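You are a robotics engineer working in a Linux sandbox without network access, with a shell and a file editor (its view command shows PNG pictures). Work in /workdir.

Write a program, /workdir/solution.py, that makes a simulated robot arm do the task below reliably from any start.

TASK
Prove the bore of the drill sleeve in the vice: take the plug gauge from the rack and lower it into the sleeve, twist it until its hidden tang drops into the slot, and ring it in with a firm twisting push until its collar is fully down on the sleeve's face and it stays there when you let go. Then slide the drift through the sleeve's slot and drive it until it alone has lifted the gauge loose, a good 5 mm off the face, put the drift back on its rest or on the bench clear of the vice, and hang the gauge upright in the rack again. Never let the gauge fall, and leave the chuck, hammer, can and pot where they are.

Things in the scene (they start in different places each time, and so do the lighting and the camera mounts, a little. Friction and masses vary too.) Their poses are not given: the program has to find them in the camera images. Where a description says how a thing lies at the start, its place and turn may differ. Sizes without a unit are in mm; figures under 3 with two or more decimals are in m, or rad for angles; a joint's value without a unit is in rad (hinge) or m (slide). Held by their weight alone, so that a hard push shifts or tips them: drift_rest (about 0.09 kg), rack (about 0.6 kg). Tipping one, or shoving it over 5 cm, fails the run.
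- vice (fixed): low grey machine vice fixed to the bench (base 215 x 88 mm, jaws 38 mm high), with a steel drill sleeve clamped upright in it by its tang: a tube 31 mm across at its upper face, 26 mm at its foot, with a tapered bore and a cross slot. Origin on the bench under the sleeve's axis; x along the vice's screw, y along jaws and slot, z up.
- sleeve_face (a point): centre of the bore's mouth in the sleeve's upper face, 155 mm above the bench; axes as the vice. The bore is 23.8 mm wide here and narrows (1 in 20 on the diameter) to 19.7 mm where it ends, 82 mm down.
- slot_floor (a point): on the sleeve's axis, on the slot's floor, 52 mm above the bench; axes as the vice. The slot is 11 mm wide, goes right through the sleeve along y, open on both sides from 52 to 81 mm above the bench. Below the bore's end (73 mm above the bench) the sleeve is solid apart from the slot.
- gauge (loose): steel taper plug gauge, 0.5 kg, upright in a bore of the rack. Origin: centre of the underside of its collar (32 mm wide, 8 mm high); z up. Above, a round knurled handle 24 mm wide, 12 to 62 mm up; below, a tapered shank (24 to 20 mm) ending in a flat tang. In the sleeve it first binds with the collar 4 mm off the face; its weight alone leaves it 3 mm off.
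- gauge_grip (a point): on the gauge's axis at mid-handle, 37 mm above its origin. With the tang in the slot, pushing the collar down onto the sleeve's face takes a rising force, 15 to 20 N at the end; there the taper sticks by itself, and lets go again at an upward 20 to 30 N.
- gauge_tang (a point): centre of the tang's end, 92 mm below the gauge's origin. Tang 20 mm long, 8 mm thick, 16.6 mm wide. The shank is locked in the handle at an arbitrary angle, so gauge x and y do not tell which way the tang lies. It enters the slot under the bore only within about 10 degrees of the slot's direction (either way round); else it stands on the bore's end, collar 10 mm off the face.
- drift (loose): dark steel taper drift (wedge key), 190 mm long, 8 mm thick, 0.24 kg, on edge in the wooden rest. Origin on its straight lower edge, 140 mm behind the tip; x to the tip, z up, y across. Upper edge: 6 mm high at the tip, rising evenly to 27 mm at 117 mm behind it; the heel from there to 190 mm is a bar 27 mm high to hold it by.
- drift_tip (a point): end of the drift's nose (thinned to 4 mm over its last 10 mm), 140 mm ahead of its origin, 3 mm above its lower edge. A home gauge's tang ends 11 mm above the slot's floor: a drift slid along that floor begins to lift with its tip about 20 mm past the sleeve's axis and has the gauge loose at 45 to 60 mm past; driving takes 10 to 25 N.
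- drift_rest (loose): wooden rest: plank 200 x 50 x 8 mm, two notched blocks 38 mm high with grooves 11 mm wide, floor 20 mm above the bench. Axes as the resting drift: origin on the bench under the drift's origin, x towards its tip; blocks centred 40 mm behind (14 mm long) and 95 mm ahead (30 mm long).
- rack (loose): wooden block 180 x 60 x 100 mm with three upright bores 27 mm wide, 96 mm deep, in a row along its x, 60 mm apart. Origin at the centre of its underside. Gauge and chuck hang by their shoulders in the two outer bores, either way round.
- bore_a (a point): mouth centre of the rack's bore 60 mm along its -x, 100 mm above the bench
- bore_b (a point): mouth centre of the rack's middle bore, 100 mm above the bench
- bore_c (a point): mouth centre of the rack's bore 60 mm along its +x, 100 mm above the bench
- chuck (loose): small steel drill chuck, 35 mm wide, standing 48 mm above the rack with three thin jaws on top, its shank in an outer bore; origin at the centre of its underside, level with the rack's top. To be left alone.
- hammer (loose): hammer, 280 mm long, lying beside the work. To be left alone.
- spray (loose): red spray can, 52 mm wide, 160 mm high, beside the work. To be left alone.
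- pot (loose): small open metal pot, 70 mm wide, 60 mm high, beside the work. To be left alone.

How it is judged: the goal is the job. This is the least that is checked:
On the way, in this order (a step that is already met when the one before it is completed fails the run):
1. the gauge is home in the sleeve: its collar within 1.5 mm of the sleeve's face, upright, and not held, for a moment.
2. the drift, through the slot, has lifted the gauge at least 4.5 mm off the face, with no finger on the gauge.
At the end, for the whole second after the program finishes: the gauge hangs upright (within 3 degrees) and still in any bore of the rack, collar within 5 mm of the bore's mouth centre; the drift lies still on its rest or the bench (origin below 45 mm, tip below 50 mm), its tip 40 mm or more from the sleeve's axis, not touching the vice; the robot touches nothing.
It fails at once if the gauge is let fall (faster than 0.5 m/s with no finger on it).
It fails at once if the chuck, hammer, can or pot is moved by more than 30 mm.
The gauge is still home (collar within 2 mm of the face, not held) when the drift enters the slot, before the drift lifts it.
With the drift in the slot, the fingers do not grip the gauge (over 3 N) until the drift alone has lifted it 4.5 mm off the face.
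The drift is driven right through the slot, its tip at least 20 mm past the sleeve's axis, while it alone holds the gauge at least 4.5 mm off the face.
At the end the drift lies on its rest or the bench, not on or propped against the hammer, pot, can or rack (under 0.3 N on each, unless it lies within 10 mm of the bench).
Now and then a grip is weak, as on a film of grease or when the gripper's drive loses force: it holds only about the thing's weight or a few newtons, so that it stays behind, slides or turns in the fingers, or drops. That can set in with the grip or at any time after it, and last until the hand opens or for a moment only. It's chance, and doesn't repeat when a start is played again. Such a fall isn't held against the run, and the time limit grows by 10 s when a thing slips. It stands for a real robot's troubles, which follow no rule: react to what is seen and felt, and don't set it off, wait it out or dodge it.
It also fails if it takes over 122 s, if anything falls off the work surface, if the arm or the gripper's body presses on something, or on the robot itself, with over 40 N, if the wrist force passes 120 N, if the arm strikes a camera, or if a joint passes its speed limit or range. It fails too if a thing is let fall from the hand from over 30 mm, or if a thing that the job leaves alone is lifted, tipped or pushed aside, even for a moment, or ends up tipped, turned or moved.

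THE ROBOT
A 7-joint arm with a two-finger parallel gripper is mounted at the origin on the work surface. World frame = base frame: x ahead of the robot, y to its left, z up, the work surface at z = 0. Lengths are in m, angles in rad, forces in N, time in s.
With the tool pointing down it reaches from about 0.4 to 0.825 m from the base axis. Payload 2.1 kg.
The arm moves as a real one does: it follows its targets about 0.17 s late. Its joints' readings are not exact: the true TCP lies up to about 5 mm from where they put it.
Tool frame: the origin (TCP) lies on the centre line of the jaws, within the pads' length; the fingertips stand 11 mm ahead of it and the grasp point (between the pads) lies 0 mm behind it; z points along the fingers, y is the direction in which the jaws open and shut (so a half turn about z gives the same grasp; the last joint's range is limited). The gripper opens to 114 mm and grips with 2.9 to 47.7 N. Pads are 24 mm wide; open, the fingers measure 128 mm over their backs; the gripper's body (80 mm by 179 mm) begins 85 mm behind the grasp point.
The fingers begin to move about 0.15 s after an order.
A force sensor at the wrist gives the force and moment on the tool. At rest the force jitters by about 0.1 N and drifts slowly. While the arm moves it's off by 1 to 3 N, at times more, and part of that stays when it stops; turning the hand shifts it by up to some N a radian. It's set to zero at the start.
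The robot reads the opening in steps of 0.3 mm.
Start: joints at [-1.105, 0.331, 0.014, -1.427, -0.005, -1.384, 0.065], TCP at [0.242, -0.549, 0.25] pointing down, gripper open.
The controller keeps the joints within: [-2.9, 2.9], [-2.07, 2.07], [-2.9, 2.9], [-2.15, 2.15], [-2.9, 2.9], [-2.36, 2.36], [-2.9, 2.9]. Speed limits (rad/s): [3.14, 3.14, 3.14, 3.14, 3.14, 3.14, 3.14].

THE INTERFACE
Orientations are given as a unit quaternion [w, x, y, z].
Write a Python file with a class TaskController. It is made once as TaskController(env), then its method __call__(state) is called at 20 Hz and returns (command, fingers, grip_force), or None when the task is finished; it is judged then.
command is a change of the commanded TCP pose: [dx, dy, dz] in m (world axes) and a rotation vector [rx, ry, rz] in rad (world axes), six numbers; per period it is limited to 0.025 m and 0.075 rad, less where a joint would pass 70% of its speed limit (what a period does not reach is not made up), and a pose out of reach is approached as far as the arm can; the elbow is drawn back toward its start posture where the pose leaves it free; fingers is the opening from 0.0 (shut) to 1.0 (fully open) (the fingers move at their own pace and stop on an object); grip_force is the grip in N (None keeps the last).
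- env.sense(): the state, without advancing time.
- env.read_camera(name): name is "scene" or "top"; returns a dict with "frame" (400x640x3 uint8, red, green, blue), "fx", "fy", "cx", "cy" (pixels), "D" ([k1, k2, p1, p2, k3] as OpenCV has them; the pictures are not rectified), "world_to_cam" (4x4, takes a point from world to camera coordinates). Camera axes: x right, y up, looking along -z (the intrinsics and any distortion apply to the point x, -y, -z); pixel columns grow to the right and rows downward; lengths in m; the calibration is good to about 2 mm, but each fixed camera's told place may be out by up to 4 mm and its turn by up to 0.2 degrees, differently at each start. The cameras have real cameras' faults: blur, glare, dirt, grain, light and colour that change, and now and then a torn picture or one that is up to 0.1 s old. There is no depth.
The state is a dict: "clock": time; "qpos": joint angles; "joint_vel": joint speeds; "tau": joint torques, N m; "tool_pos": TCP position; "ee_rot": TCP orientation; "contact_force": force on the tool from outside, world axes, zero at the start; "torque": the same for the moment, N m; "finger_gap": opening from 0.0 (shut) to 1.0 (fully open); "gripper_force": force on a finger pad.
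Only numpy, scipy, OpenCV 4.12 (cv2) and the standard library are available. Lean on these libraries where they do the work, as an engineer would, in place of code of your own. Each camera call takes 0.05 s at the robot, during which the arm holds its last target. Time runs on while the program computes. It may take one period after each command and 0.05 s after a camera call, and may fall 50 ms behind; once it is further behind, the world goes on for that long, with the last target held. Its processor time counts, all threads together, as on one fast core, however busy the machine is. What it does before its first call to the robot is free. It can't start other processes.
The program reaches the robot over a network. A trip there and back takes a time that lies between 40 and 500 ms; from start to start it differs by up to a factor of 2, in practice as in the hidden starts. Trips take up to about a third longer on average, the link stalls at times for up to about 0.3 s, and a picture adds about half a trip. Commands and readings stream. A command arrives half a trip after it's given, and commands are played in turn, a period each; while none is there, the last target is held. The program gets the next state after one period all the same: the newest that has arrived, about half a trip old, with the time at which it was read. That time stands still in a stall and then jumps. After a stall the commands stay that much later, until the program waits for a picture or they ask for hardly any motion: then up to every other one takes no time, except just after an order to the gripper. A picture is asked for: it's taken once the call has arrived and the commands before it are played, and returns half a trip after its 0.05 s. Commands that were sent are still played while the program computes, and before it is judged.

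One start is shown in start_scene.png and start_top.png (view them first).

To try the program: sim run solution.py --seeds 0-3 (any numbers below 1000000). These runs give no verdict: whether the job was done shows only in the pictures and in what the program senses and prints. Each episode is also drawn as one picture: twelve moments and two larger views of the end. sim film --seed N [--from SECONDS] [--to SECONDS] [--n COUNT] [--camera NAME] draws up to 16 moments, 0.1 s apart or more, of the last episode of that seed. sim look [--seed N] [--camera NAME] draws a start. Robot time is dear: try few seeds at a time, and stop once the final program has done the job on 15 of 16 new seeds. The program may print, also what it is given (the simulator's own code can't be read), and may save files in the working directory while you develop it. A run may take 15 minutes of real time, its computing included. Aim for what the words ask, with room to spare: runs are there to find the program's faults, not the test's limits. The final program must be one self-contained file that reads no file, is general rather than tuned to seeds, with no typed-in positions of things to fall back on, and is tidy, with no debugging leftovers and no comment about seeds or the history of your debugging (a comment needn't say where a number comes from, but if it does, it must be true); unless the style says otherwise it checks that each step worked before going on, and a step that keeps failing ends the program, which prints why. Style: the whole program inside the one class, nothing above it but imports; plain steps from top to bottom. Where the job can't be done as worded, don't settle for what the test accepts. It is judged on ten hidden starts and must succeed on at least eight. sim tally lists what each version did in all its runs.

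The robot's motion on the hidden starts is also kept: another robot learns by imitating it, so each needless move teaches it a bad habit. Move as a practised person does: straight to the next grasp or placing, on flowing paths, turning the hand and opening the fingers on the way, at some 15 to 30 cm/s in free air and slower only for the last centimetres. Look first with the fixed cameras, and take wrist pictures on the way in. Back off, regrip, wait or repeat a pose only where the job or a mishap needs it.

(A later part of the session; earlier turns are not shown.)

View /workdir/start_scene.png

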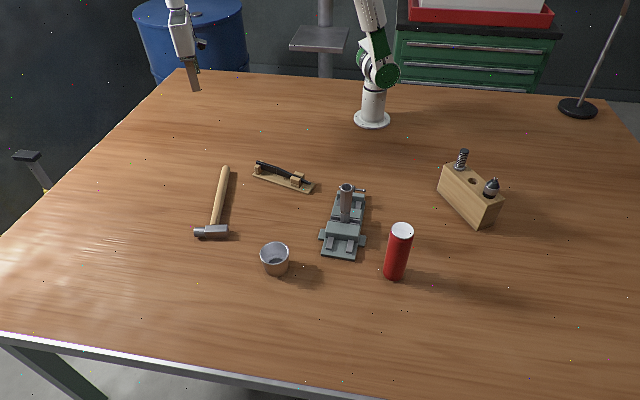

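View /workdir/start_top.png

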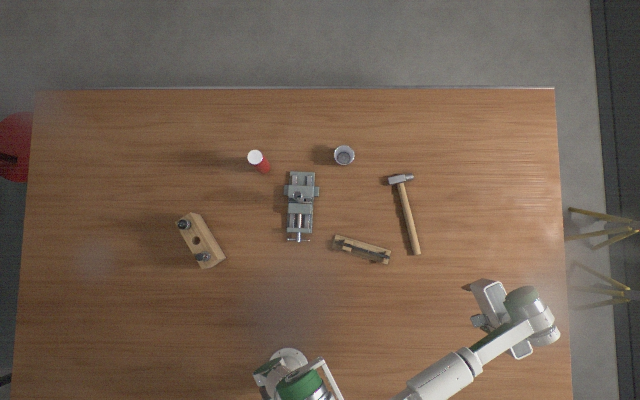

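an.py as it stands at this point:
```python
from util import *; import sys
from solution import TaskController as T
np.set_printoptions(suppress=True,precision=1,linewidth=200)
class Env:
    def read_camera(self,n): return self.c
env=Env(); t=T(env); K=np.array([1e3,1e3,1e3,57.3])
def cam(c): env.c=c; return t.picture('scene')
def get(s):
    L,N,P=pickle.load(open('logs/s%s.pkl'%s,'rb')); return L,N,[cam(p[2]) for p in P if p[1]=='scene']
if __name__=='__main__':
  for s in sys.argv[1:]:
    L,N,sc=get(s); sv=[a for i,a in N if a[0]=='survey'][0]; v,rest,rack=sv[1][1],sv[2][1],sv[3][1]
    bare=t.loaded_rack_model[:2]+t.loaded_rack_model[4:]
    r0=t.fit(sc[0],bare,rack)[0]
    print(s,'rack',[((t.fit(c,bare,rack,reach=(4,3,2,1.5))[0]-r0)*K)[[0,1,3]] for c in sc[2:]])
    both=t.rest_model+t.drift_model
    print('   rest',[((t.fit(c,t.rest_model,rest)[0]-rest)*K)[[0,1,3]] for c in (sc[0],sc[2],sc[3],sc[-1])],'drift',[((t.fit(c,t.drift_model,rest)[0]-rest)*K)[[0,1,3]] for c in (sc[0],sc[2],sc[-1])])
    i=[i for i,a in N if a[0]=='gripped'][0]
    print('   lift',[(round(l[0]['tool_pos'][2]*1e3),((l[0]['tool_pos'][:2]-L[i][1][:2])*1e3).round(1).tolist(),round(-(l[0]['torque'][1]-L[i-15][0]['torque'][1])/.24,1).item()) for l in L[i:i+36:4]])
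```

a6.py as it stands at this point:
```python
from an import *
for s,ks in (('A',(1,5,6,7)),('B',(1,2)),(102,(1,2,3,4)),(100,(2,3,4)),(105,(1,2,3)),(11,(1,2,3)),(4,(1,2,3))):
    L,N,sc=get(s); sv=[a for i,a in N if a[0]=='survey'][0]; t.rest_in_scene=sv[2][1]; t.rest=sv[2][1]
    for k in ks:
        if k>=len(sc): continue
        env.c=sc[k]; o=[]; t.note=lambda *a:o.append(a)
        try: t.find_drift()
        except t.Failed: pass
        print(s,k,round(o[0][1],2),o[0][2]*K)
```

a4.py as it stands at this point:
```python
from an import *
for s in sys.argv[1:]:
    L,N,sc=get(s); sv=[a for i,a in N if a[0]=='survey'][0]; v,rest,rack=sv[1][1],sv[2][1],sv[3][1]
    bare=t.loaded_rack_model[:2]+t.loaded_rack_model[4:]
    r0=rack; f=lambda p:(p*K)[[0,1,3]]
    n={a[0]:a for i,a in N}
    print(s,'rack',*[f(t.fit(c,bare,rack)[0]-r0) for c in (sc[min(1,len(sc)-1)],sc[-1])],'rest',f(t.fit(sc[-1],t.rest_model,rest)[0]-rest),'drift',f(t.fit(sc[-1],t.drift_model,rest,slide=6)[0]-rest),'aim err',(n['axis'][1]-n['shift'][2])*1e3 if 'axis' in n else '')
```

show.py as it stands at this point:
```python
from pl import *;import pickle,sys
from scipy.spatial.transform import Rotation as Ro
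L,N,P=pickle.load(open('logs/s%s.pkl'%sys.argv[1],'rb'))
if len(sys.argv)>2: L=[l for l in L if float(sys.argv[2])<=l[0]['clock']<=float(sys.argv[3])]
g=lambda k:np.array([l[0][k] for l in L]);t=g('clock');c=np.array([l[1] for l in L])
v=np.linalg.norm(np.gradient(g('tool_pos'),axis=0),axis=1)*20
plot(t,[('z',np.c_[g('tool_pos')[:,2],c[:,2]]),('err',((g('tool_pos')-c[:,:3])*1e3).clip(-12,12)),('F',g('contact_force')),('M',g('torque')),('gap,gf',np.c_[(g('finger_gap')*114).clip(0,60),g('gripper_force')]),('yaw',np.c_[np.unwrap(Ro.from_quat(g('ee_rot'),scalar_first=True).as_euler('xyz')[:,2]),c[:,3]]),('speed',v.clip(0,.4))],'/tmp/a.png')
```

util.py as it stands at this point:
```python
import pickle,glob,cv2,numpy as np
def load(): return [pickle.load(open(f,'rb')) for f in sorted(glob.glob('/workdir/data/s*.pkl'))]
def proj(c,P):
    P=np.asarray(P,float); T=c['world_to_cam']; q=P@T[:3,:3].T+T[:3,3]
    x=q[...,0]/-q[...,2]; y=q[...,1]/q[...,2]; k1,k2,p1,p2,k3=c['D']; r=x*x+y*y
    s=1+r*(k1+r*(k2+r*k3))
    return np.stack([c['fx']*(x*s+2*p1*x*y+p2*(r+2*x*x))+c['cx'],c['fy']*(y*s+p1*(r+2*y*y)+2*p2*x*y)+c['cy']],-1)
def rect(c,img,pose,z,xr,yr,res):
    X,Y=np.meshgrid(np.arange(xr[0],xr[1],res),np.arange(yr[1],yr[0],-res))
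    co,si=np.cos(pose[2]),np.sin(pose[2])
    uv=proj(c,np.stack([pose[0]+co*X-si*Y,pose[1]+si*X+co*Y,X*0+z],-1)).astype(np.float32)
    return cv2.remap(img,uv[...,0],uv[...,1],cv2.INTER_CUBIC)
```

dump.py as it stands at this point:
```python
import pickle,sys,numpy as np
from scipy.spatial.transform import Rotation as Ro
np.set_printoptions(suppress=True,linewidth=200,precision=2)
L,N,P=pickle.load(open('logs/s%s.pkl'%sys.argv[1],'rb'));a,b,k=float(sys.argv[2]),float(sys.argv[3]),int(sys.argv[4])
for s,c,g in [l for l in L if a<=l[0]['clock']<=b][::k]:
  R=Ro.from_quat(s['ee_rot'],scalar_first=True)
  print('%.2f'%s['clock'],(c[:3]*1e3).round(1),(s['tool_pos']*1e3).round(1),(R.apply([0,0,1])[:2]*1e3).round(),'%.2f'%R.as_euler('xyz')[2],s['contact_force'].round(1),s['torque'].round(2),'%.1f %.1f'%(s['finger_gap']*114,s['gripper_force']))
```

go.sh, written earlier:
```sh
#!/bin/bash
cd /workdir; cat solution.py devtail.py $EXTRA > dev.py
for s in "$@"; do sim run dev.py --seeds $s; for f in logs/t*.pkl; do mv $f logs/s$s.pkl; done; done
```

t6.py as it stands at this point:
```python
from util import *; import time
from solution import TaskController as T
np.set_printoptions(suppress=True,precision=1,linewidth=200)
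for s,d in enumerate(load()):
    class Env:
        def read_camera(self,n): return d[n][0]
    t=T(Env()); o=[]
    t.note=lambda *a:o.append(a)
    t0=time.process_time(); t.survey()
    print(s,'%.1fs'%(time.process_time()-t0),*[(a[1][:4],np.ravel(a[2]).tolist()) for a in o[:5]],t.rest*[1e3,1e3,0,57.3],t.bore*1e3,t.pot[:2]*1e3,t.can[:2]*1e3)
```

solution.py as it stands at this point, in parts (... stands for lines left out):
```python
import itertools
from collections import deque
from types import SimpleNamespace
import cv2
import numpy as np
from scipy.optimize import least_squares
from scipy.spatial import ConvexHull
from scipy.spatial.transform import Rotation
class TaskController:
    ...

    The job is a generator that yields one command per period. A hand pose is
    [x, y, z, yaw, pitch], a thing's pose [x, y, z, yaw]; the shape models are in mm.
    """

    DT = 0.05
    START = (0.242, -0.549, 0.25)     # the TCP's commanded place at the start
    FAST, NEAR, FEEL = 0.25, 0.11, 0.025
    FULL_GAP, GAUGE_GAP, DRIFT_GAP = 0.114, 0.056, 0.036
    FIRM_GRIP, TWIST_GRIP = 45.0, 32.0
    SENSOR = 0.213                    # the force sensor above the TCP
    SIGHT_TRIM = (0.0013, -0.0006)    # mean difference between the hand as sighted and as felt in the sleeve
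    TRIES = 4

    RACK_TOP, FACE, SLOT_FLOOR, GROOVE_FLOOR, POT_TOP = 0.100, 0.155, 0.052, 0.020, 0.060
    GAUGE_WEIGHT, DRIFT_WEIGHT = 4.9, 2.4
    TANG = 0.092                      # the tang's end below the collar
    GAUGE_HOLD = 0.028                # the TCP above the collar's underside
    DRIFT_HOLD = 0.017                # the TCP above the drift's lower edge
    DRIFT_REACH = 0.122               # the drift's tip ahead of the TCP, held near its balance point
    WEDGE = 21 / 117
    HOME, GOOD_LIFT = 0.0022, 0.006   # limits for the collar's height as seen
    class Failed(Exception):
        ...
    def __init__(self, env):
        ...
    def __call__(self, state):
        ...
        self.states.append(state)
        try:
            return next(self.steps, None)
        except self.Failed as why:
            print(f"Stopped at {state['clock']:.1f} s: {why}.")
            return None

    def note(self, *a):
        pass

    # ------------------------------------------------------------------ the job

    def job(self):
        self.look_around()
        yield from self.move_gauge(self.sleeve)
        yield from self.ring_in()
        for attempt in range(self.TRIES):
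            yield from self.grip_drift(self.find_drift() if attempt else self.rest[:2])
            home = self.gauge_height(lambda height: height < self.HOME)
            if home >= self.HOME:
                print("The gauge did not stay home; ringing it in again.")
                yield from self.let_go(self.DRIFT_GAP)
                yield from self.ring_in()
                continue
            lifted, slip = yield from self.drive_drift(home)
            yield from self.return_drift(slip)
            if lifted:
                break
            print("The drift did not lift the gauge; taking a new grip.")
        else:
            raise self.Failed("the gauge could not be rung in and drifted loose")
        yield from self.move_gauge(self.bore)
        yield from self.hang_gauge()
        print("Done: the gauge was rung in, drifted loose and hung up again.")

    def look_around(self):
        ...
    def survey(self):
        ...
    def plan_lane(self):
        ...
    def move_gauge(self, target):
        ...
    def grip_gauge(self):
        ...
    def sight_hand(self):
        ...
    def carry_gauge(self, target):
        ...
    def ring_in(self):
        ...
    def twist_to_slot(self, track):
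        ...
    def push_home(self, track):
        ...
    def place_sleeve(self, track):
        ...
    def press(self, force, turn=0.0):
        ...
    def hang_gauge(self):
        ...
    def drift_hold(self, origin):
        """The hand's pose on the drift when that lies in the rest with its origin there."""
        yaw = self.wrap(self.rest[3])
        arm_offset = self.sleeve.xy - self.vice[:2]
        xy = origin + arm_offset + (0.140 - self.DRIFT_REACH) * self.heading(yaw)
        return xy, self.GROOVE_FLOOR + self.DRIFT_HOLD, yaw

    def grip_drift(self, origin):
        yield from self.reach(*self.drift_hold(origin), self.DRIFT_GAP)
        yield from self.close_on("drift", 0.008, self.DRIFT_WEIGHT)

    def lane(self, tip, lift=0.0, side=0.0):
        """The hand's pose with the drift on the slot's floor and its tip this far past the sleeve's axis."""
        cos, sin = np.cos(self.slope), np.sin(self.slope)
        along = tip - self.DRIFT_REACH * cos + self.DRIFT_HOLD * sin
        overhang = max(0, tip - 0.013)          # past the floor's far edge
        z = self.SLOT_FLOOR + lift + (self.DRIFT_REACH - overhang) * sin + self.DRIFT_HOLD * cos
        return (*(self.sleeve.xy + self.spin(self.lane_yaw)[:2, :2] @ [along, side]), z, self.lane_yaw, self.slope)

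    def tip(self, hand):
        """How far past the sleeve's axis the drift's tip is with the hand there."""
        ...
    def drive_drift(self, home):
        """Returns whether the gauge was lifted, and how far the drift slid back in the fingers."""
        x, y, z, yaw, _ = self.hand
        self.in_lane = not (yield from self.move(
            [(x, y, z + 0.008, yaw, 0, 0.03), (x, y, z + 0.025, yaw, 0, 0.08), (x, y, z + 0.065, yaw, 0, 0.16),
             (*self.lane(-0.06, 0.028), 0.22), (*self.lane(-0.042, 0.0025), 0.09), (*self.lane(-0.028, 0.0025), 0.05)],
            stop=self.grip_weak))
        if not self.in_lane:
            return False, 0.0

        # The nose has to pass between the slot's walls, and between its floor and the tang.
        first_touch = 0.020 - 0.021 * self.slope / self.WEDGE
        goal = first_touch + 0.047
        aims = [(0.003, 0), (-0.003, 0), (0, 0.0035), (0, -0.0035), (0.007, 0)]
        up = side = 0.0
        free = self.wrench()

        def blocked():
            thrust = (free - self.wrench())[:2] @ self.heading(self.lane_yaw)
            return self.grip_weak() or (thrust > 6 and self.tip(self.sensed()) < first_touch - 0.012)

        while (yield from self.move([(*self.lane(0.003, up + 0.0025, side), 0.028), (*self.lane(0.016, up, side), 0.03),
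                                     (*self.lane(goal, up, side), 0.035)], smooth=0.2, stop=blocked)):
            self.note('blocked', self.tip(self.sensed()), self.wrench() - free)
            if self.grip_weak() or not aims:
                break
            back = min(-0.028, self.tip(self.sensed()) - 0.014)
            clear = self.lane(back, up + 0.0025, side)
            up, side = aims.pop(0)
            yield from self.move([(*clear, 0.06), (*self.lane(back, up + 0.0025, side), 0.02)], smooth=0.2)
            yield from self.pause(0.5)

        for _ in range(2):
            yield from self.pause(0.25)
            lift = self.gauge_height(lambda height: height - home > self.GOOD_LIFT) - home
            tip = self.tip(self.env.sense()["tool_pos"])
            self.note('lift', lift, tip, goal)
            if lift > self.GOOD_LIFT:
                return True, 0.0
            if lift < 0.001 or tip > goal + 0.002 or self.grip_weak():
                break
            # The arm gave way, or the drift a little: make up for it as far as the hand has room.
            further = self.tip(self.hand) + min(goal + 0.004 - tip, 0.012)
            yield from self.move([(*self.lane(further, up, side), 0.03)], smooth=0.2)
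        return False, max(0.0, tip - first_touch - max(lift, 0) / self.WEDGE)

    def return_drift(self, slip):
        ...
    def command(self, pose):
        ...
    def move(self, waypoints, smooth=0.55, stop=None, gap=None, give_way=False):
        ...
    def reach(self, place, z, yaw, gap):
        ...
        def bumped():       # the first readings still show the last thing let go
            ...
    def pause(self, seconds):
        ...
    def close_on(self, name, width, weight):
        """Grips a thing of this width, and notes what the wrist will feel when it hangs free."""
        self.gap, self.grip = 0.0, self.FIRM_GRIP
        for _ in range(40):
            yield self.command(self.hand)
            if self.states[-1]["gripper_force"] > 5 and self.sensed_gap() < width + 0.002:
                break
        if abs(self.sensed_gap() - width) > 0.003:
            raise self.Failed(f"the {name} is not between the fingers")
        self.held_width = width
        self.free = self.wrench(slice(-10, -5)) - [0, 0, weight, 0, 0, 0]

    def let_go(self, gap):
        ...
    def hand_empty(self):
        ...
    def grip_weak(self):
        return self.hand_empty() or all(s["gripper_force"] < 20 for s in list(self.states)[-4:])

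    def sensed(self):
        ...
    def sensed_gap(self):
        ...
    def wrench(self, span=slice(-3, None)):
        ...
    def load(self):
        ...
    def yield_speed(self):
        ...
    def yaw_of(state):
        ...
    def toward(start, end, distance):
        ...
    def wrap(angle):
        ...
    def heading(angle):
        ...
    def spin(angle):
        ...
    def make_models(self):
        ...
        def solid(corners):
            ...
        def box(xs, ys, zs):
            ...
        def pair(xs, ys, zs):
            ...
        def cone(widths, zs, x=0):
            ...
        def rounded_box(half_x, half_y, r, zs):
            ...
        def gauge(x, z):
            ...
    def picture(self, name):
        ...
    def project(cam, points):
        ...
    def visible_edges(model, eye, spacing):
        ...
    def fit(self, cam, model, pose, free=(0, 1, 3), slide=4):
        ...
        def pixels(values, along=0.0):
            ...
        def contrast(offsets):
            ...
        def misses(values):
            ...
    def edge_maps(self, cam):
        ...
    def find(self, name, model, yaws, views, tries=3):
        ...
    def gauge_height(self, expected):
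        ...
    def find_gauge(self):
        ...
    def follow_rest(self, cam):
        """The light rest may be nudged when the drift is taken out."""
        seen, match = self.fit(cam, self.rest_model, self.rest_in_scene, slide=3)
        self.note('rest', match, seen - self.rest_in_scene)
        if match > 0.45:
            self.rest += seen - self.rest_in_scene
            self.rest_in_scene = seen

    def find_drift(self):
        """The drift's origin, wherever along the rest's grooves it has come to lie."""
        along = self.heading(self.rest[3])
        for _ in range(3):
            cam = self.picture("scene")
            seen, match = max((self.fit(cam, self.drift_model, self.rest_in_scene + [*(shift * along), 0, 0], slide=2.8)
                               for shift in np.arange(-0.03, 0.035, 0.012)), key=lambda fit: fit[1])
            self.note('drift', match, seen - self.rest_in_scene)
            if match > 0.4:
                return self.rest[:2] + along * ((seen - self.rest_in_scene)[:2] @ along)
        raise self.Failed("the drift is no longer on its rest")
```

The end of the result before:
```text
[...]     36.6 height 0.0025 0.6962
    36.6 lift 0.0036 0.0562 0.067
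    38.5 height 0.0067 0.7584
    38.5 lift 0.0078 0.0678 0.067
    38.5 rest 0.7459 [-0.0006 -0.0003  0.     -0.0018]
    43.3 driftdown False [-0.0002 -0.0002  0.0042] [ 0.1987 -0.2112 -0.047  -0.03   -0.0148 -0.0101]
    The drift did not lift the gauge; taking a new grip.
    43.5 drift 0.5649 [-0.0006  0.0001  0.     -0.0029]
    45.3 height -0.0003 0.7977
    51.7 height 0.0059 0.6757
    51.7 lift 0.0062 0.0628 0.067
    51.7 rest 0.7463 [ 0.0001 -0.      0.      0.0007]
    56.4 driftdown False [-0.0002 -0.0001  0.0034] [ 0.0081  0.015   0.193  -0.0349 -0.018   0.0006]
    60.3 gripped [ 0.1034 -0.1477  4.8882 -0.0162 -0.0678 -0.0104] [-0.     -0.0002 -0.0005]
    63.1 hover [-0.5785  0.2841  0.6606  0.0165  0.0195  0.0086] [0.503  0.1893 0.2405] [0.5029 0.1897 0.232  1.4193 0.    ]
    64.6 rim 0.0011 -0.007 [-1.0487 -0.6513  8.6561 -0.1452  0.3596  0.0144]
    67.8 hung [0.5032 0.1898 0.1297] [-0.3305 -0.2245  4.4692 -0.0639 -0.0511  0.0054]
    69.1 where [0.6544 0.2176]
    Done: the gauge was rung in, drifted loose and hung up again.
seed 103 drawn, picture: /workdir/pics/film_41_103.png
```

```bash
cd /workdir; python3 - <<'E'
s=open('solution.py').read()
s=s[:s.index("    def find_drift")]+'''    def find_drift(self):
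        """The drift's origin along the rest's grooves, from where its dark grey nose ends."""
        cam = self.picture("scene")
        along = self.heading(self.rest[3])
        reaches = np.arange(0.113, 0.19, 0.002)
        line = self.rest_in_scene[:3] + np.outer(reaches, [*along, 0]) + [0, 0, self.GROOVE_FLOOR + 0.003]
        pixels = self.project(cam, line[None]).astype(np.float32)
        woody = cv2.remap(cam["channels"], pixels, None, cv2.INTER_LINEAR)[0, :, :2].sum(1)
        tip = reaches[np.cumsum((woody.min() + woody.max()) / 2 - woody).argmax()]
        self.note('drift', tip - 0.139, np.ptp(woody))
        return self.rest[:2] + along * (tip - 0.139)
'''
open('solution.py','w').write(s)
E
cat > a6.py <<'E'
from an import *
def run(c,rest):
    t.rest_in_scene=rest; t.rest=rest; env.c=c; o=[]; t.note=lambda *a:o.append(a); t.find_drift(); return '%.0f(%.1f)'%(o[0][1]*1e3,o[0][2])
for s in ('A','A2','B',102,100,101,104,105,11,4,16,1,9,8):
    L,N,sc=get(s); sv=[a for i,a in N if a[0]=='survey'][0]; print(s,*[run(c,sv[2][1]) for c in sc])
for d in load():
    class E2:
        def read_camera(self,n): return d[n][0]
    u=T(E2()); u.survey(); print(run(d['scene'][0],u.rest_in_scene),end=' ')
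E
python3 a6.py
```

```text
A 0(1.7) 0(1.5) -26(0.3) -26(0.3) -26(0.3) -2(1.2) 0(1.2) 2(1.2)
A2 0(1.6) 0(1.6) -24(0.2) -24(0.2) -24(0.2) -24(0.2) 10(1.6) 10(1.5) -24(0.2) 10(1.6)
B 0(1.5) 0(1.1) -12(0.9) -12(1.0) -20(1.0)
102 -2(1.6) -2(1.3) -2(1.3) -10(0.4) -2(1.6)
100 -2(1.4) -2(1.5) -2(1.5) -10(0.5) -2(1.7)
101 0(1.4) 0(1.5) -4(0.6) 0(1.5)
104 0(1.5) 0(1.1) -12(0.9) -12(1.0) -20(1.0)
105 -2(1.5) 0(1.2) -4(0.4) 0(1.3)
11 0(1.2) -2(1.0) -6(0.5) -2(1.2)
4 -2(1.7) 0(1.4) 16(0.5) 0(1.3)
16 -2(1.1) 0(1.1) 4(0.1) 0(1.1)
1 -2(1.1) -2(1.1) -2(1.2) 46(0.3) -2(1.1)
9 -2(1.5) -2(1.5) -2(1.6) 50(0.8) -2(1.7)
8 -2(1.2) -2(1.2) -2(1.2) 50(0.5) -2(1.2)
-2(1.6) -2(1.1) 0(1.2) 0(1.1) -2(1.7) -2(1.9) 0(1.5) -2(1.2) -2(1.2) -2(1.4) 0(1.4) 0(1.2) -2(1.3) -2(1.2) 0(1.6) -2(1.1) -2(1.1) -2(1.5) 0(1.2) -2(1.8)
```

```bash
cd /workdir; python3 - <<'E'
s=open('solution.py').read()
def rep(a,b):
    global s
    assert s.count(a)==1,a
    s=s.replace(a,b)
rep('''        self.note('drift', tip - 0.139, np.ptp(woody))
        return self.rest[:2] + along * (tip - 0.139)
''','''        self.note('drift', tip - 0.139, np.ptp(woody))
        if np.ptp(woody) < 0.7:
            raise self.Failed("the drift is no longer on its rest")
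        return self.rest[:2] + along * (tip - 0.139)
''')
rep("max(0.0, tip - first_touch - max(lift, 0) / self.WEDGE)","max(0.0, tip - first_touch - max(lift, 0) / self.WEDGE - 0.005)")
rep('''        overhang = max(0, tip - 0.013)          # past the floor's far edge
        z = self.SLOT_FLOOR + lift + (self.DRIFT_REACH - overhang) * sin + self.DRIFT_HOLD * cos
''','''        beyond = tip - np.clip(tip, -0.018, 0.013)      # off the floor, the drift follows its own slope
        z = self.SLOT_FLOOR + lift + (self.DRIFT_REACH - beyond) * sin + self.DRIFT_HOLD * cos
''')
rep('''            if self.states[-1]["gripper_force"] > 5 and self.sensed_gap() < width + 0.002:
                break
''','''            squeeze = [s["gripper_force"] for s in list(self.states)[-4:]]
            if (squeeze[-1] > self.WEAK_GRIP or min(squeeze) > 2) and self.sensed_gap() < width + 0.002:
                break
''')
rep('s["gripper_force"] < 20 for','s["gripper_force"] < self.WEAK_GRIP for')
rep("FIRM_GRIP, TWIST_GRIP = 45.0, 32.0","FIRM_GRIP, TWIST_GRIP, WEAK_GRIP = 45.0, 32.0, 20.0")
rep('''            yield from self.grip_drift(self.find_drift() if attempt else self.rest[:2])
            home = self.gauge_height(lambda height: height < self.HOME)
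''','''            home = yield from self.grip_drift(self.find_drift() if attempt else self.rest[:2])
''')
rep('''    def grip_drift(self, origin):
        yield from self.reach(*self.drift_hold(origin), self.DRIFT_GAP)
        yield from self.close_on("drift", 0.008, self.DRIFT_WEIGHT)
''','''    def grip_drift(self, origin):
        """Returns the collar's height, seen while the fingers close."""
        yield from self.reach(*self.drift_hold(origin), self.DRIFT_GAP)
        self.gap = 0.0
        yield self.command(self.hand)
        height = self.gauge_height(lambda height: height < self.HOME)
        yield from self.close_on("drift", 0.008, self.DRIFT_WEIGHT)
        return height
''')
rep("            lifted, slip = yield","            lift, slip = yield")
rep('''            if lifted:
                break
''','''            if lift > self.GOOD_LIFT:
                break
''')
rep('''print("Done: the gauge was rung in, drifted loose and hung up again.")''','''print(f"Done: the gauge was rung home, lifted {lift * 1000:.1f} mm by the drift and hung up again.")''')
rep('"""Returns whether the gauge was lifted, and how far','"""Returns how far the gauge was lifted, and how far')
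rep("            return False, 0.0\n","            return 0.0, 0.0\n")
rep("return True, 0.0","return lift, 0.0")
rep("return False, max(0.0","return lift, max(0.0")
rep('''        for _ in range(2):
            yield from self.pause(0.25)
''','''        for last in (False, True):
            yield from self.pause(0.25)
''')
rep("if lift < 0.001 or tip > goal","if last or lift < 0.001 or tip > goal")
rep("    FAST, NEAR, FEEL = 0.25, 0.11, 0.025\n","    FAST, NEAR, FEEL = 0.25, 0.11, 0.025    # speeds: free air, close to things, expecting contact\n")
open('src.py','w').write(s)
E
cat > strip.py <<'E'
import re
s=open('src.py').read()
s=s.replace("    def note(self, *a):\n        pass\n\n","")
s=re.sub(r"^ *self\.note\(.*\n","",s,flags=re.M)
open('solution.py','w').write(s)
E
python3 strip.py; sed -i 's/cat solution.py/cat src.py/' go.sh; sed -i 's/from solution import/from src import/' an.py t6.py
./go.sh 1 9 | grep -v -e '1 run' -e printed; python3 a4.py 1 9; python3 - <<'E'
from an import *
for s in (1,9):
    L,N,sc=get(s); sv=[a for i,a in N if a[0]=='survey'][0]
    p=t.fit(sc[0],t.pot_model,sv[4],(0,1),7)[0]; print('pot moved',(t.fit(sc[-1],t.pot_model,p,(0,1))[0]-p)*K)
E
python3 show.py 1 22 38; awk 'length>120' solution.py; grep -n note solution.py
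```

View /tmp/a.png

```text
seed 1: ran (46.86 s, 1.23 s of it while the program computed)
  peaks (forces smoothed over 0.04 s; joint_speed as a share of its limit): {'wrist_N': 36.8, 'joint_speed': 0.5}
    6.6 sight 0.5457 [-0.0023  0.0051  0.    ] [-0.0015 -0.0003 -0.0014]
    6.6 shift [-0.     -0.0035] [ 0.6675 -0.0395]
    7.9 gripped [ 0.0896 -0.1068  4.8773 -0.0443 -0.0999  0.005 ] [ 0.0006 -0.0016 -0.0003]
    11.2 hover [ 0.2614 -0.2884  0.746  -0.0689 -0.0512  0.0028] [ 0.6683 -0.0398  0.2971] [ 0.6675 -0.0412  0.287  -1.6027  0.    ]
    14.8 stand [ 0.6676 -0.0425  0.1928] [ 0.3166 -0.6245  6.3299 -0.2367  0.0152  0.0084]
    16.9 caught [ 0.6696 -0.0413  0.1827] 1.505
    18.1 home [ 0.6706 -0.0414  0.1822] [-5.3178  3.4868 35.1783  0.402   1.5403  0.1422]
    18.1 axis [ 0.6677 -0.0406] [ 0.0002 -0.0046]
    21.8 height -0.0001 0.8209
    28.3 height 0.0077 0.7188
    28.3 lift 0.0078 0.0518 0.0521
    28.3 rest 0.6061 [ 0.0001  0.0003  0.     -0.0004]
    33.2 driftdown False [-0.0002 -0.0001  0.004 ] [-0.1769  0.2801  0.1201 -0.0253  0.0064 -0.0031]
    36.9 gripped [-0.0829 -0.0209  4.8837  0.0028 -0.0464 -0.0015] [ 0.     -0.0001 -0.0003]
    40.1 hover [-0.3929  0.1876 -0.3344  0.0306  0.0047  0.0054] [0.6097 0.2027 0.24  ] [0.6097 0.2036 0.232  1.5389 0.    ]
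    43.7 hung [0.6096 0.2035 0.1305] [-0.1368  0.2448  3.3721  0.0416  0.0289  0.0037]
    45.1 where [0.7597 0.1942]
    Done: the gauge was rung home, lifted 7.8 mm by the drift and hung up again.
seed 1 drawn, picture: /workdir/pics/film_42_1.png
seed 9: ran (82.28 s, 1.21 s of it while the program computed)
  peaks (forces smoothed over 0.04 s; joint_speed as a share of its limit): {'wrist_N': 36.06, 'joint_speed': 0.48}
    6.6 sight 0.4871 [0.0041 0.0034 0.    ] [-0.0018  0.0024 -0.0013]
    6.6 shift [ 0.0005 -0.0035] [ 0.6371 -0.0588]
    7.9 gripped [-0.2436  0.0064  4.6987 -0.0079 -0.1136 -0.0048] [ 0.0005 -0.0015 -0.0005]
    11.0 hover [ 0.4905 -0.3795  0.4242 -0.0686 -0.0423 -0.0046] [ 0.6386 -0.0583  0.2986] [ 0.6373 -0.0604  0.287  -1.4763  0.    ]
    14.7 stand [ 0.6372 -0.0608  0.1924] [ 0.2361 -0.1426  6.3069  0.0329  0.0279 -0.0074]
    16.8 caught [ 0.6384 -0.0597  0.1823] 1.53
    17.9 home [ 0.6393 -0.0597  0.1819] [-6.2782  3.6481 33.8422  0.3548  1.3034  0.0522]
    17.9 axis [ 0.6373 -0.0595] [ 0.0007 -0.0042]
    21.6 height 0.0003 0.6878
    27.6 height 0.0056 0.6948
    27.6 height 0.0056 0.68
    27.6 height 0.0056 0.6949
    27.6 lift 0.0053 0.0521 0.0517
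    29.4 height 0.0062 0.6776
    29.4 height 0.0059 0.7045
    29.4 height 0.0056 0.6815
    29.4 lift 0.0056 0.053 0.0517
    29.4 rest 0.6679 [ 0.0001 -0.0004  0.      0.0055]
    34.6 driftdown False [-0.0002 -0.0002  0.0043] [ 0.6137  0.2956 -0.0179 -0.0219 -0.0215  0.0002]
    The drift did not lift the gauge; taking a new grip.
    34.9 drift 0.01 1.5236063
    35.9 height 0.0002 0.7222
    40.2 blocked -0.0134 [ 2.1865 -7.1454  3.4196 -1.7429 -0.6397 -0.0659]
    43.1 blocked -0.0128 [ 1.9174 -6.8652  0.5674 -1.9179 -0.5032 -0.0234]
    45.9 blocked -0.0207 [ 1.3527 -6.3134  0.3417 -1.8178 -0.458  -0.032 ]
    49.0 blocked -0.0146 [ 1.2856 -6.3422  0.5426 -1.7793 -0.4554 -0.0296]
    52.1 blocked -0.0128 [ 1.2872 -6.2511  7.1961 -1.42   -0.3324 -0.0049]
    55.3 blocked -0.0109 [ 1.8235 -6.8874  1.016  -1.926  -0.506  -0.0106]
    55.5 height 0.0002 0.7744
    55.5 height 0.0002 0.7586
    55.5 height 0.0001 0.8372
    55.5 lift 0.0 -0.0041 0.0517
    55.5 rest 0.5089 [ 0.0005  0.0005  0.     -0.0229]
    59.0 driftdown True [ 0.0028 -0.0019  0.0394] [ 1.0558 -1.2261  6.5793  0.2107 -0.0367 -0.012 ]
    59.8 driftdown True [-0.0028  0.0003  0.024 ] [-0.3829  0.4475  5.1665  0.5507  0.3326  0.0728]
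    61.3 driftdown True [ 0.0008 -0.0003  0.0244] [ 1.1124 -0.1832  4.6309  0.4303 -0.086  -0.0695]
    63.4 driftdown True [ 0.     -0.0009  0.0121] [ 0.8055 -0.3042  4.229   0.3346 -0.0297 -0.0461]
    65.7 driftdown True [-0.0005 -0.0009  0.0105] [ 0.8805 -0.1861  4.3846  0.3136 -0.0211 -0.0263]
    The drift did not lift the gauge; taking a new grip.
    65.9 drift -0.012 1.0941396
    67.2 height 0.0002 0.7262
    73.1 height -0.0034 0.7317
    73.1 height 0.0007 0.7878
    73.1 height -0.0036 0.6914
    73.1 lift -0.0036 0.0283 0.0517
    73.1 rest 0.3849 [-0.009  -0.0002  0.      0.0483]
    77.9 driftdown True [-0.001  -0.0004  0.0165] [ 0.2726 -0.6331  5.5696  0.3253  0.0736 -0.0061]
    80.2 driftdown False [-0.0003 -0.      0.0056] [ 0.6775 -0.2857  2.2557  0.0689 -0.0042 -0.0163]
    The drift did not lift the gauge; taking a new grip.
    80.4 drift 0.01 0.4484048
    Stopped at 80.4 s: the drift is no longer on its rest.
seed 9 drawn, picture: /workdir/pics/film_43_9.png
1 rack [-0.5  0.5  0.4] [-0.6  0.5  0.5] rest [0.2 0.  0. ] drift [ 1.3 -0.9  0.3] aim err [ 0.2 -1.1]
9 rack [-2.2  1.1  1.2] [-2.2  1.   1.1] rest [ 5.4  8.5 -0.1] drift [10.  10.5 -3.8] aim err [ 0.2 -0.7]
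pot moved [-0.1 -0.   0.   0. ]
pot moved [0.2 0.1 0.  0. ]
469:        """Grips a thing of this width, and notes what the wrist will feel when it hangs free."""
```

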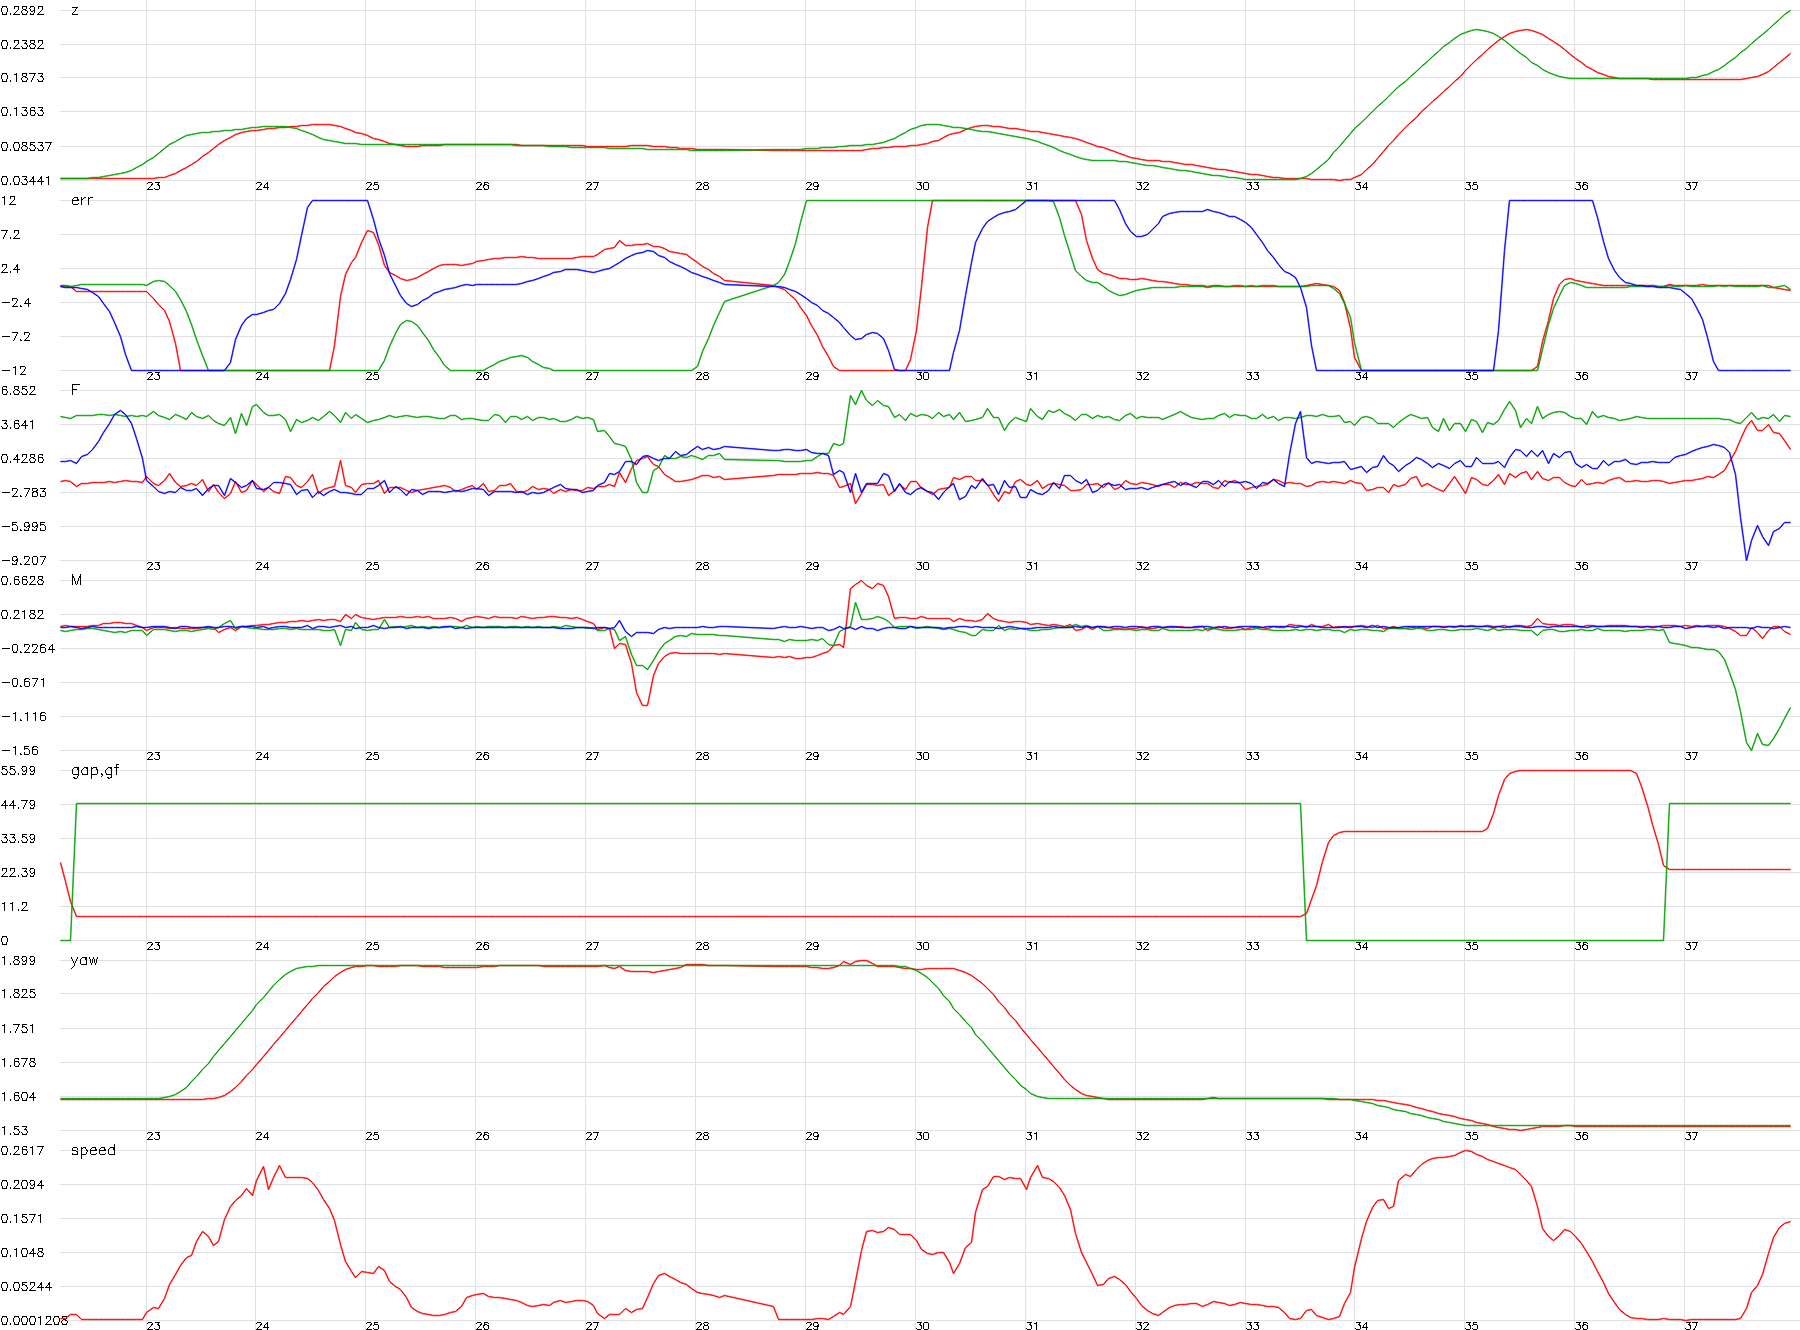

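```bash
cd /workdir; python3 - <<'E'
from util import *
L,N,P=pickle.load(open('logs/s9.pkl','rb')); sv=[a for i,a in N if a[0]=='survey'][0]; v,rest=sv[1][1],sv[2][1]
sc=[p[2] for p in P if p[1]=='scene']; print(len(sc),[round(L[min(p[0],len(L)-1)][0]['clock'],1) for p in P if p[1]=='scene'])
def crop(k,X,w,h,z):
    u,vv=proj(sc[k],X).astype(int); return cv2.resize(sc[k]['frame'][vv-h:vv+h,u-w:u+w,::-1],None,fx=z,fy=z,interpolation=cv2.INTER_CUBIC)
r1=np.hstack([crop(k,v[:3]+[0,0,.18],20,30,10) for k in (1,2,5,10)])
r2=np.hstack([crop(k,rest[:3]+[0,.045,.03],50,30,4) for k in (1,8,9,13)])
r3=np.hstack([crop(k,v[:3]+[0,-.04,.07],50,40,4) for k in (2,5,10,15)])
cv2.imwrite('/tmp/b.png',np.vstack([r1,r2,r3]))
E
python3 dump.py 9 25.5 31 3; echo; python3 dump.py 9 33.5 40.5 4
```

View /tmp/b.png

```text
19 [0.0, 21.6, 27.6, 27.6, 27.6, 29.4, 29.4, 29.4, 34.9, 35.9, 55.5, 55.5, 55.5, 65.9, 67.2, 73.1, 73.1, 73.1, 80.4]
25.52 [ 660.9 -179.5   87.5] [ 663.3 -191.8   87.6] [  25. -127.] 1.76 [-2.6  0.7 -2.5] [ 0.15 -0.01 -0.04] 7.9 45.0
25.67 [ 660.1 -175.4   87.3] [ 662.8 -186.9   87.4] [  25. -128.] 1.77 [-2.5  0.9 -2.7] [ 0.15 -0.   -0.06] 7.9 45.0
25.81 [ 659.3 -171.2   86.8] [ 662.  -182.8   87.3] [  25. -128.] 1.77 [-3.1  0.7 -2.8] [ 0.14 -0.01 -0.05] 7.9 45.0
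25.97 [ 658.5 -166.9   85.8] [ 660.9 -179.3   87.1] [  25. -128.] 1.77 [-2.7  0.9 -2.7] [ 0.15 -0.01 -0.05] 7.9 45.0
26.12 [ 657.6 -162.5   84.9] [ 660.  -175.7   86.9] [  25. -128.] 1.76 [-2.5  0.6 -3.1] [ 0.15 -0.01 -0.05] 7.9 45.0
26.26 [ 656.7 -157.8   84. ] [ 659.  -172.5   86.2] [  25. -128.] 1.76 [-2.4  0.7 -3.6] [ 0.02 -0.04 -0.06] 7.9 45.0
26.42 [ 655.7 -152.7   83.3] [ 657.5 -169.9   85.4] [  24. -129.] 1.76 [-2.7  0.1 -3.6] [-0.04 -0.02 -0.05] 7.9 45.0
26.56 [ 654.7 -147.6   82.7] [ 657.8 -165.4   84.3] [  27. -130.] 1.77 [-2.8 -1.1 -3.5] [-0.31 -0.05 -0.05] 7.9 45.0
26.72 [ 653.7 -142.5   82. ] [ 657.5 -164.9   85.2] [  30. -138.] 1.77 [-1.8 -2.4 -3.6] [-0.6  -0.21 -0.04] 7.9 45.0
26.86 [ 652.7 -137.4   81.3] [ 655.8 -163.7   85.4] [  29. -141.] 1.75 [-1.1 -5.7 -2.8] [-1.25 -0.33 -0.06] 7.9 45.0
27.02 [ 651.7 -132.3   80.6] [ 654.2 -156.    84. ] [  28. -136.] 1.76 [-2.  -3.2 -2. ] [-0.59 -0.12 -0.06] 7.9 45.0
27.17 [ 650.7 -127.3   80. ] [ 653.1 -147.3   82.4] [  26. -132.] 1.76 [-2.3 -3.  -2.8] [-0.51 -0.12 -0.05] 7.9 45.0
27.32 [ 650.3 -125.3   79.7] [ 652.3 -139.8   81.2] [  25. -130.] 1.77 [-2.1 -2.8 -2.4] [-0.52 -0.11 -0.04] 7.9 45.0
27.47 [ 650.3 -125.3   79.7] [ 651.4 -133.    80.1] [  25. -128.] 1.77 [-1.7 -2.9 -2.7] [-0.52 -0.1  -0.03] 7.9 45.0
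27.62 [ 650.2 -125.1   79.7] [ 650.7 -126.8   79.2] [  25. -127.] 1.77 [-2.1 -2.9 -3.4] [-0.52 -0.1  -0.04] 7.9 45.0
29.02 [ 649.7 -122.2   79.3] [ 650.2 -124.9   79. ] [  25. -127.] 1.76 [-1.6 -2.  -4.8] [-0.42 -0.28 -0.08] 7.9 45.0
29.17 [ 649.6 -121.7   79.2] [ 650.2 -124.9   79.1] [  26. -127.] 1.76 [-1.4 -2.1 -4.7] [-0.44 -0.28 -0.08] 7.9 45.0
29.32 [ 649.6 -121.7   79.2] [ 650.2 -124.8   79.1] [  26. -128.] 1.76 [-1.4 -2.2 -5.1] [-0.49 -0.31 -0.08] 7.9 45.0
30.71 [ 649.6 -122.    79.3] [ 649.5 -124.1   79.3] [  26. -130.] 1.76 [-0.3 -4.  -5.6] [-0.83 -0.52 -0.09] 7.9 45.0
30.86 [ 650.3 -125.5   79.7] [ 649.5 -124.1   79.3] [  26. -130.] 1.76 [-0.3 -4.  -5.8] [-0.83 -0.52 -0.08] 7.9 45.0

33.51 [ 600.3 -285.9   58. ] [ 601.4 -285.5   64.9] [ 3. -0.] 1.84 [-2.7  0.7 -2.7] [ 0.02 -0.02 -0.04] 7.9 45.0
33.72 [ 600.3 -285.9   53. ] [ 601.6 -285.6   62.7] [ 3. -1.] 1.84 [-2.6  0.9 -2.1] [ 0.01 -0.03 -0.06] 7.9 45.0
33.91 [ 600.3 -285.9   48. ] [ 600.9 -285.5   59. ] [2. 0.] 1.84 [-2.5  0.6 -2.2] [ 0.   -0.03 -0.06] 7.9 45.0
34.12 [ 600.3 -285.9   43. ] [ 600.7 -285.4   53.7] [1. 1.] 1.84 [-2.6  0.8 -2.3] [ 0.01 -0.03 -0.05] 7.9 45.0
34.32 [ 600.3 -285.9   38.6] [ 600.4 -285.7   48.7] [0. 1.] 1.83 [-2.7  0.6 -2.6] [ 0.01 -0.03 -0.05] 7.9 45.0
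34.51 [ 600.3 -285.9   35.2] [ 600.2 -286.    44. ] [0. 0.] 1.83 [-2.8  1.3 -2.9] [ 0.01 -0.02 -0.06] 7.9 45.0
34.72 [ 600.3 -285.9   35. ] [ 600.1 -286.1   39.2] [0. 0.] 1.83 [-2.5  1.  -2.1] [ 0.01 -0.02 -0.05] 7.9 45.0
35.34 [ 600.4 -286.    35.1] [ 599.9 -286.2   34.6] [-1. -0.] 1.83 [-3.1  0.8 -0.4] [ 0.04 -0.02 -0.05] 35.5 0.0
35.54 [ 600.7 -287.    36.2] [ 600.  -286.2   34.6] [-0. -0.] 1.83 [-3.1  0.8 -0.4] [ 0.04 -0.01 -0.05] 35.8 0.0
35.74 [ 600.9 -287.8   37. ] [ 599.9 -286.2   34.5] [-0. -0.] 1.83 [-3.   0.7 -0.3] [ 0.04 -0.02 -0.05] 35.8 0.0
36.37 [ 600.9 -287.8   37. ] [ 600.6 -288.1   36.2] [ 1. -0.] 1.83 [-3.1  1.  -0. ] [ 0.03 -0.02 -0.05] 24.6 0.0
36.58 [ 600.9 -287.8   37.1] [ 600.6 -288.2   36.4] [ 0. -0.] 1.83 [-3.1  1.1 -0.1] [ 0.03 -0.02 -0.05] 7.9 45.0
36.77 [ 600.9 -287.8   39.2] [ 600.6 -288.3   36.4] [ 0. -0.] 1.83 [-3.1  0.9 -0.9] [ 0.02 -0.01 -0.07] 7.9 41.7
36.98 [ 600.9 -287.8   46.4] [ 600.5 -288.3   36.4] [ 0. -0.] 1.83 [-2.8  0.7 -1.6] [-0.03 -0.06 -0.07] 7.9 41.7
37.17 [ 600.9 -287.8   62.3] [ 599.8 -287.8   36.5] [-3.  1.] 1.83 [-3.2  1.2 -2.4] [ 0.01 -0.03 -0.06] 7.9 41.7
37.38 [ 603.6 -285.8   87.6] [ 599.5 -287.4   40.7] [-5.  2.] 1.83 [-2.8  0.7 -2.9] [ 0.02 -0.03 -0.05] 7.9 41.7
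37.57 [ 623.1 -271.2  105.9] [ 600.2 -287.8   55.5] [-2.  1.] 1.83 [-2.8  0.4 -3.5] [ 0.02 -0.03 -0.06] 7.9 41.7
37.77 [ 654.1 -247.4  113.2] [ 601.7 -288.7   80.7] [ 1. -4.] 1.83 [-3.6  0.  -3. ] [-0.11  0.04 -0.06] 7.9 41.7
37.98 [ 669.3 -230.2  108.8] [ 616.  -276.2  101.4] [  4. -28.] 1.82 [-2.6  0.4 -2. ] [ 0.01  0.   -0.05] 7.9 41.7
38.17 [ 668.9 -219.9   96.1] [ 645.9 -252.7  115. ] [ 20. -79.] 1.79 [-3.1  2.  -3. ] [ 0.08 -0.04 -0.05] 7.9 41.7
38.38 [ 667.  -210.5   89.8] [ 667.2 -229.2  113.9] [  29. -113.] 1.77 [-1.9  1.7 -2. ] [ 0.18 -0.06 -0.05] 7.9 41.7
38.58 [ 665.9 -204.5   88.7] [ 671.3 -221.4  102.8] [  31. -127.] 1.76 [-2.1  0.4 -2.8] [ 0.15 -0.03 -0.04] 7.9 41.7
38.77 [ 665.7 -203.5   88.5] [ 667.2 -213.5   91.7] [  25. -127.] 1.76 [-2.4  0.5 -2.5] [ 0.14 -0.   -0.06] 7.9 41.7
38.98 [ 665.  -200.1   88.4] [ 665.6 -205.8   86.5] [  22. -127.] 1.76 [-3.1  1.  -2.8] [ 0.18 -0.01 -0.06] 7.9 41.7
39.17 [ 663.9 -194.6   88.2] [ 665.2 -204.    86.2] [  22. -127.] 1.76 [-2.5  0.8 -2.6] [ 0.15 -0.01 -0.04] 7.9 41.7
39.37 [ 662.8 -189.1   87.9] [ 664.5 -203.    87.4] [  24. -128.] 1.76 [-2.6  0.7 -2.8] [ 0.15 -0.   -0.04] 7.9 41.7
39.58 [ 661.8 -183.6   87.7] [ 663.6 -197.4   87.8] [  25. -128.] 1.76 [-2.6  0.9 -2.9] [ 0.15  0.   -0.05] 7.9 41.7
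39.77 [ 660.7 -178.1   87.5] [ 664.3 -192.8   88.3] [  30. -131.] 1.77 [-2.7 -0.9 -2. ] [-0.25 -0.01 -0.02] 7.9 41.7
39.98 [ 659.6 -172.6   87.1] [ 663.  -191.6   89.6] [  31. -138.] 1.76 [-1.8 -2.1 -0.2] [-0.56 -0.19 -0.04] 7.9 41.7
40.17 [ 658.5 -166.9   85.8] [ 661.5 -189.7   90.4] [  31. -141.] 1.75 [-0.2 -6.7  0.5] [-1.66 -0.69 -0.13] 7.9 45.0
40.38 [ 659.9 -174.2   86.4] [ 660.7 -189.    91.3] [  33. -147.] 1.75 [ 0.4 -9.1  0.9] [-2.38 -0.91 -0.18] 7.9 45.0
```

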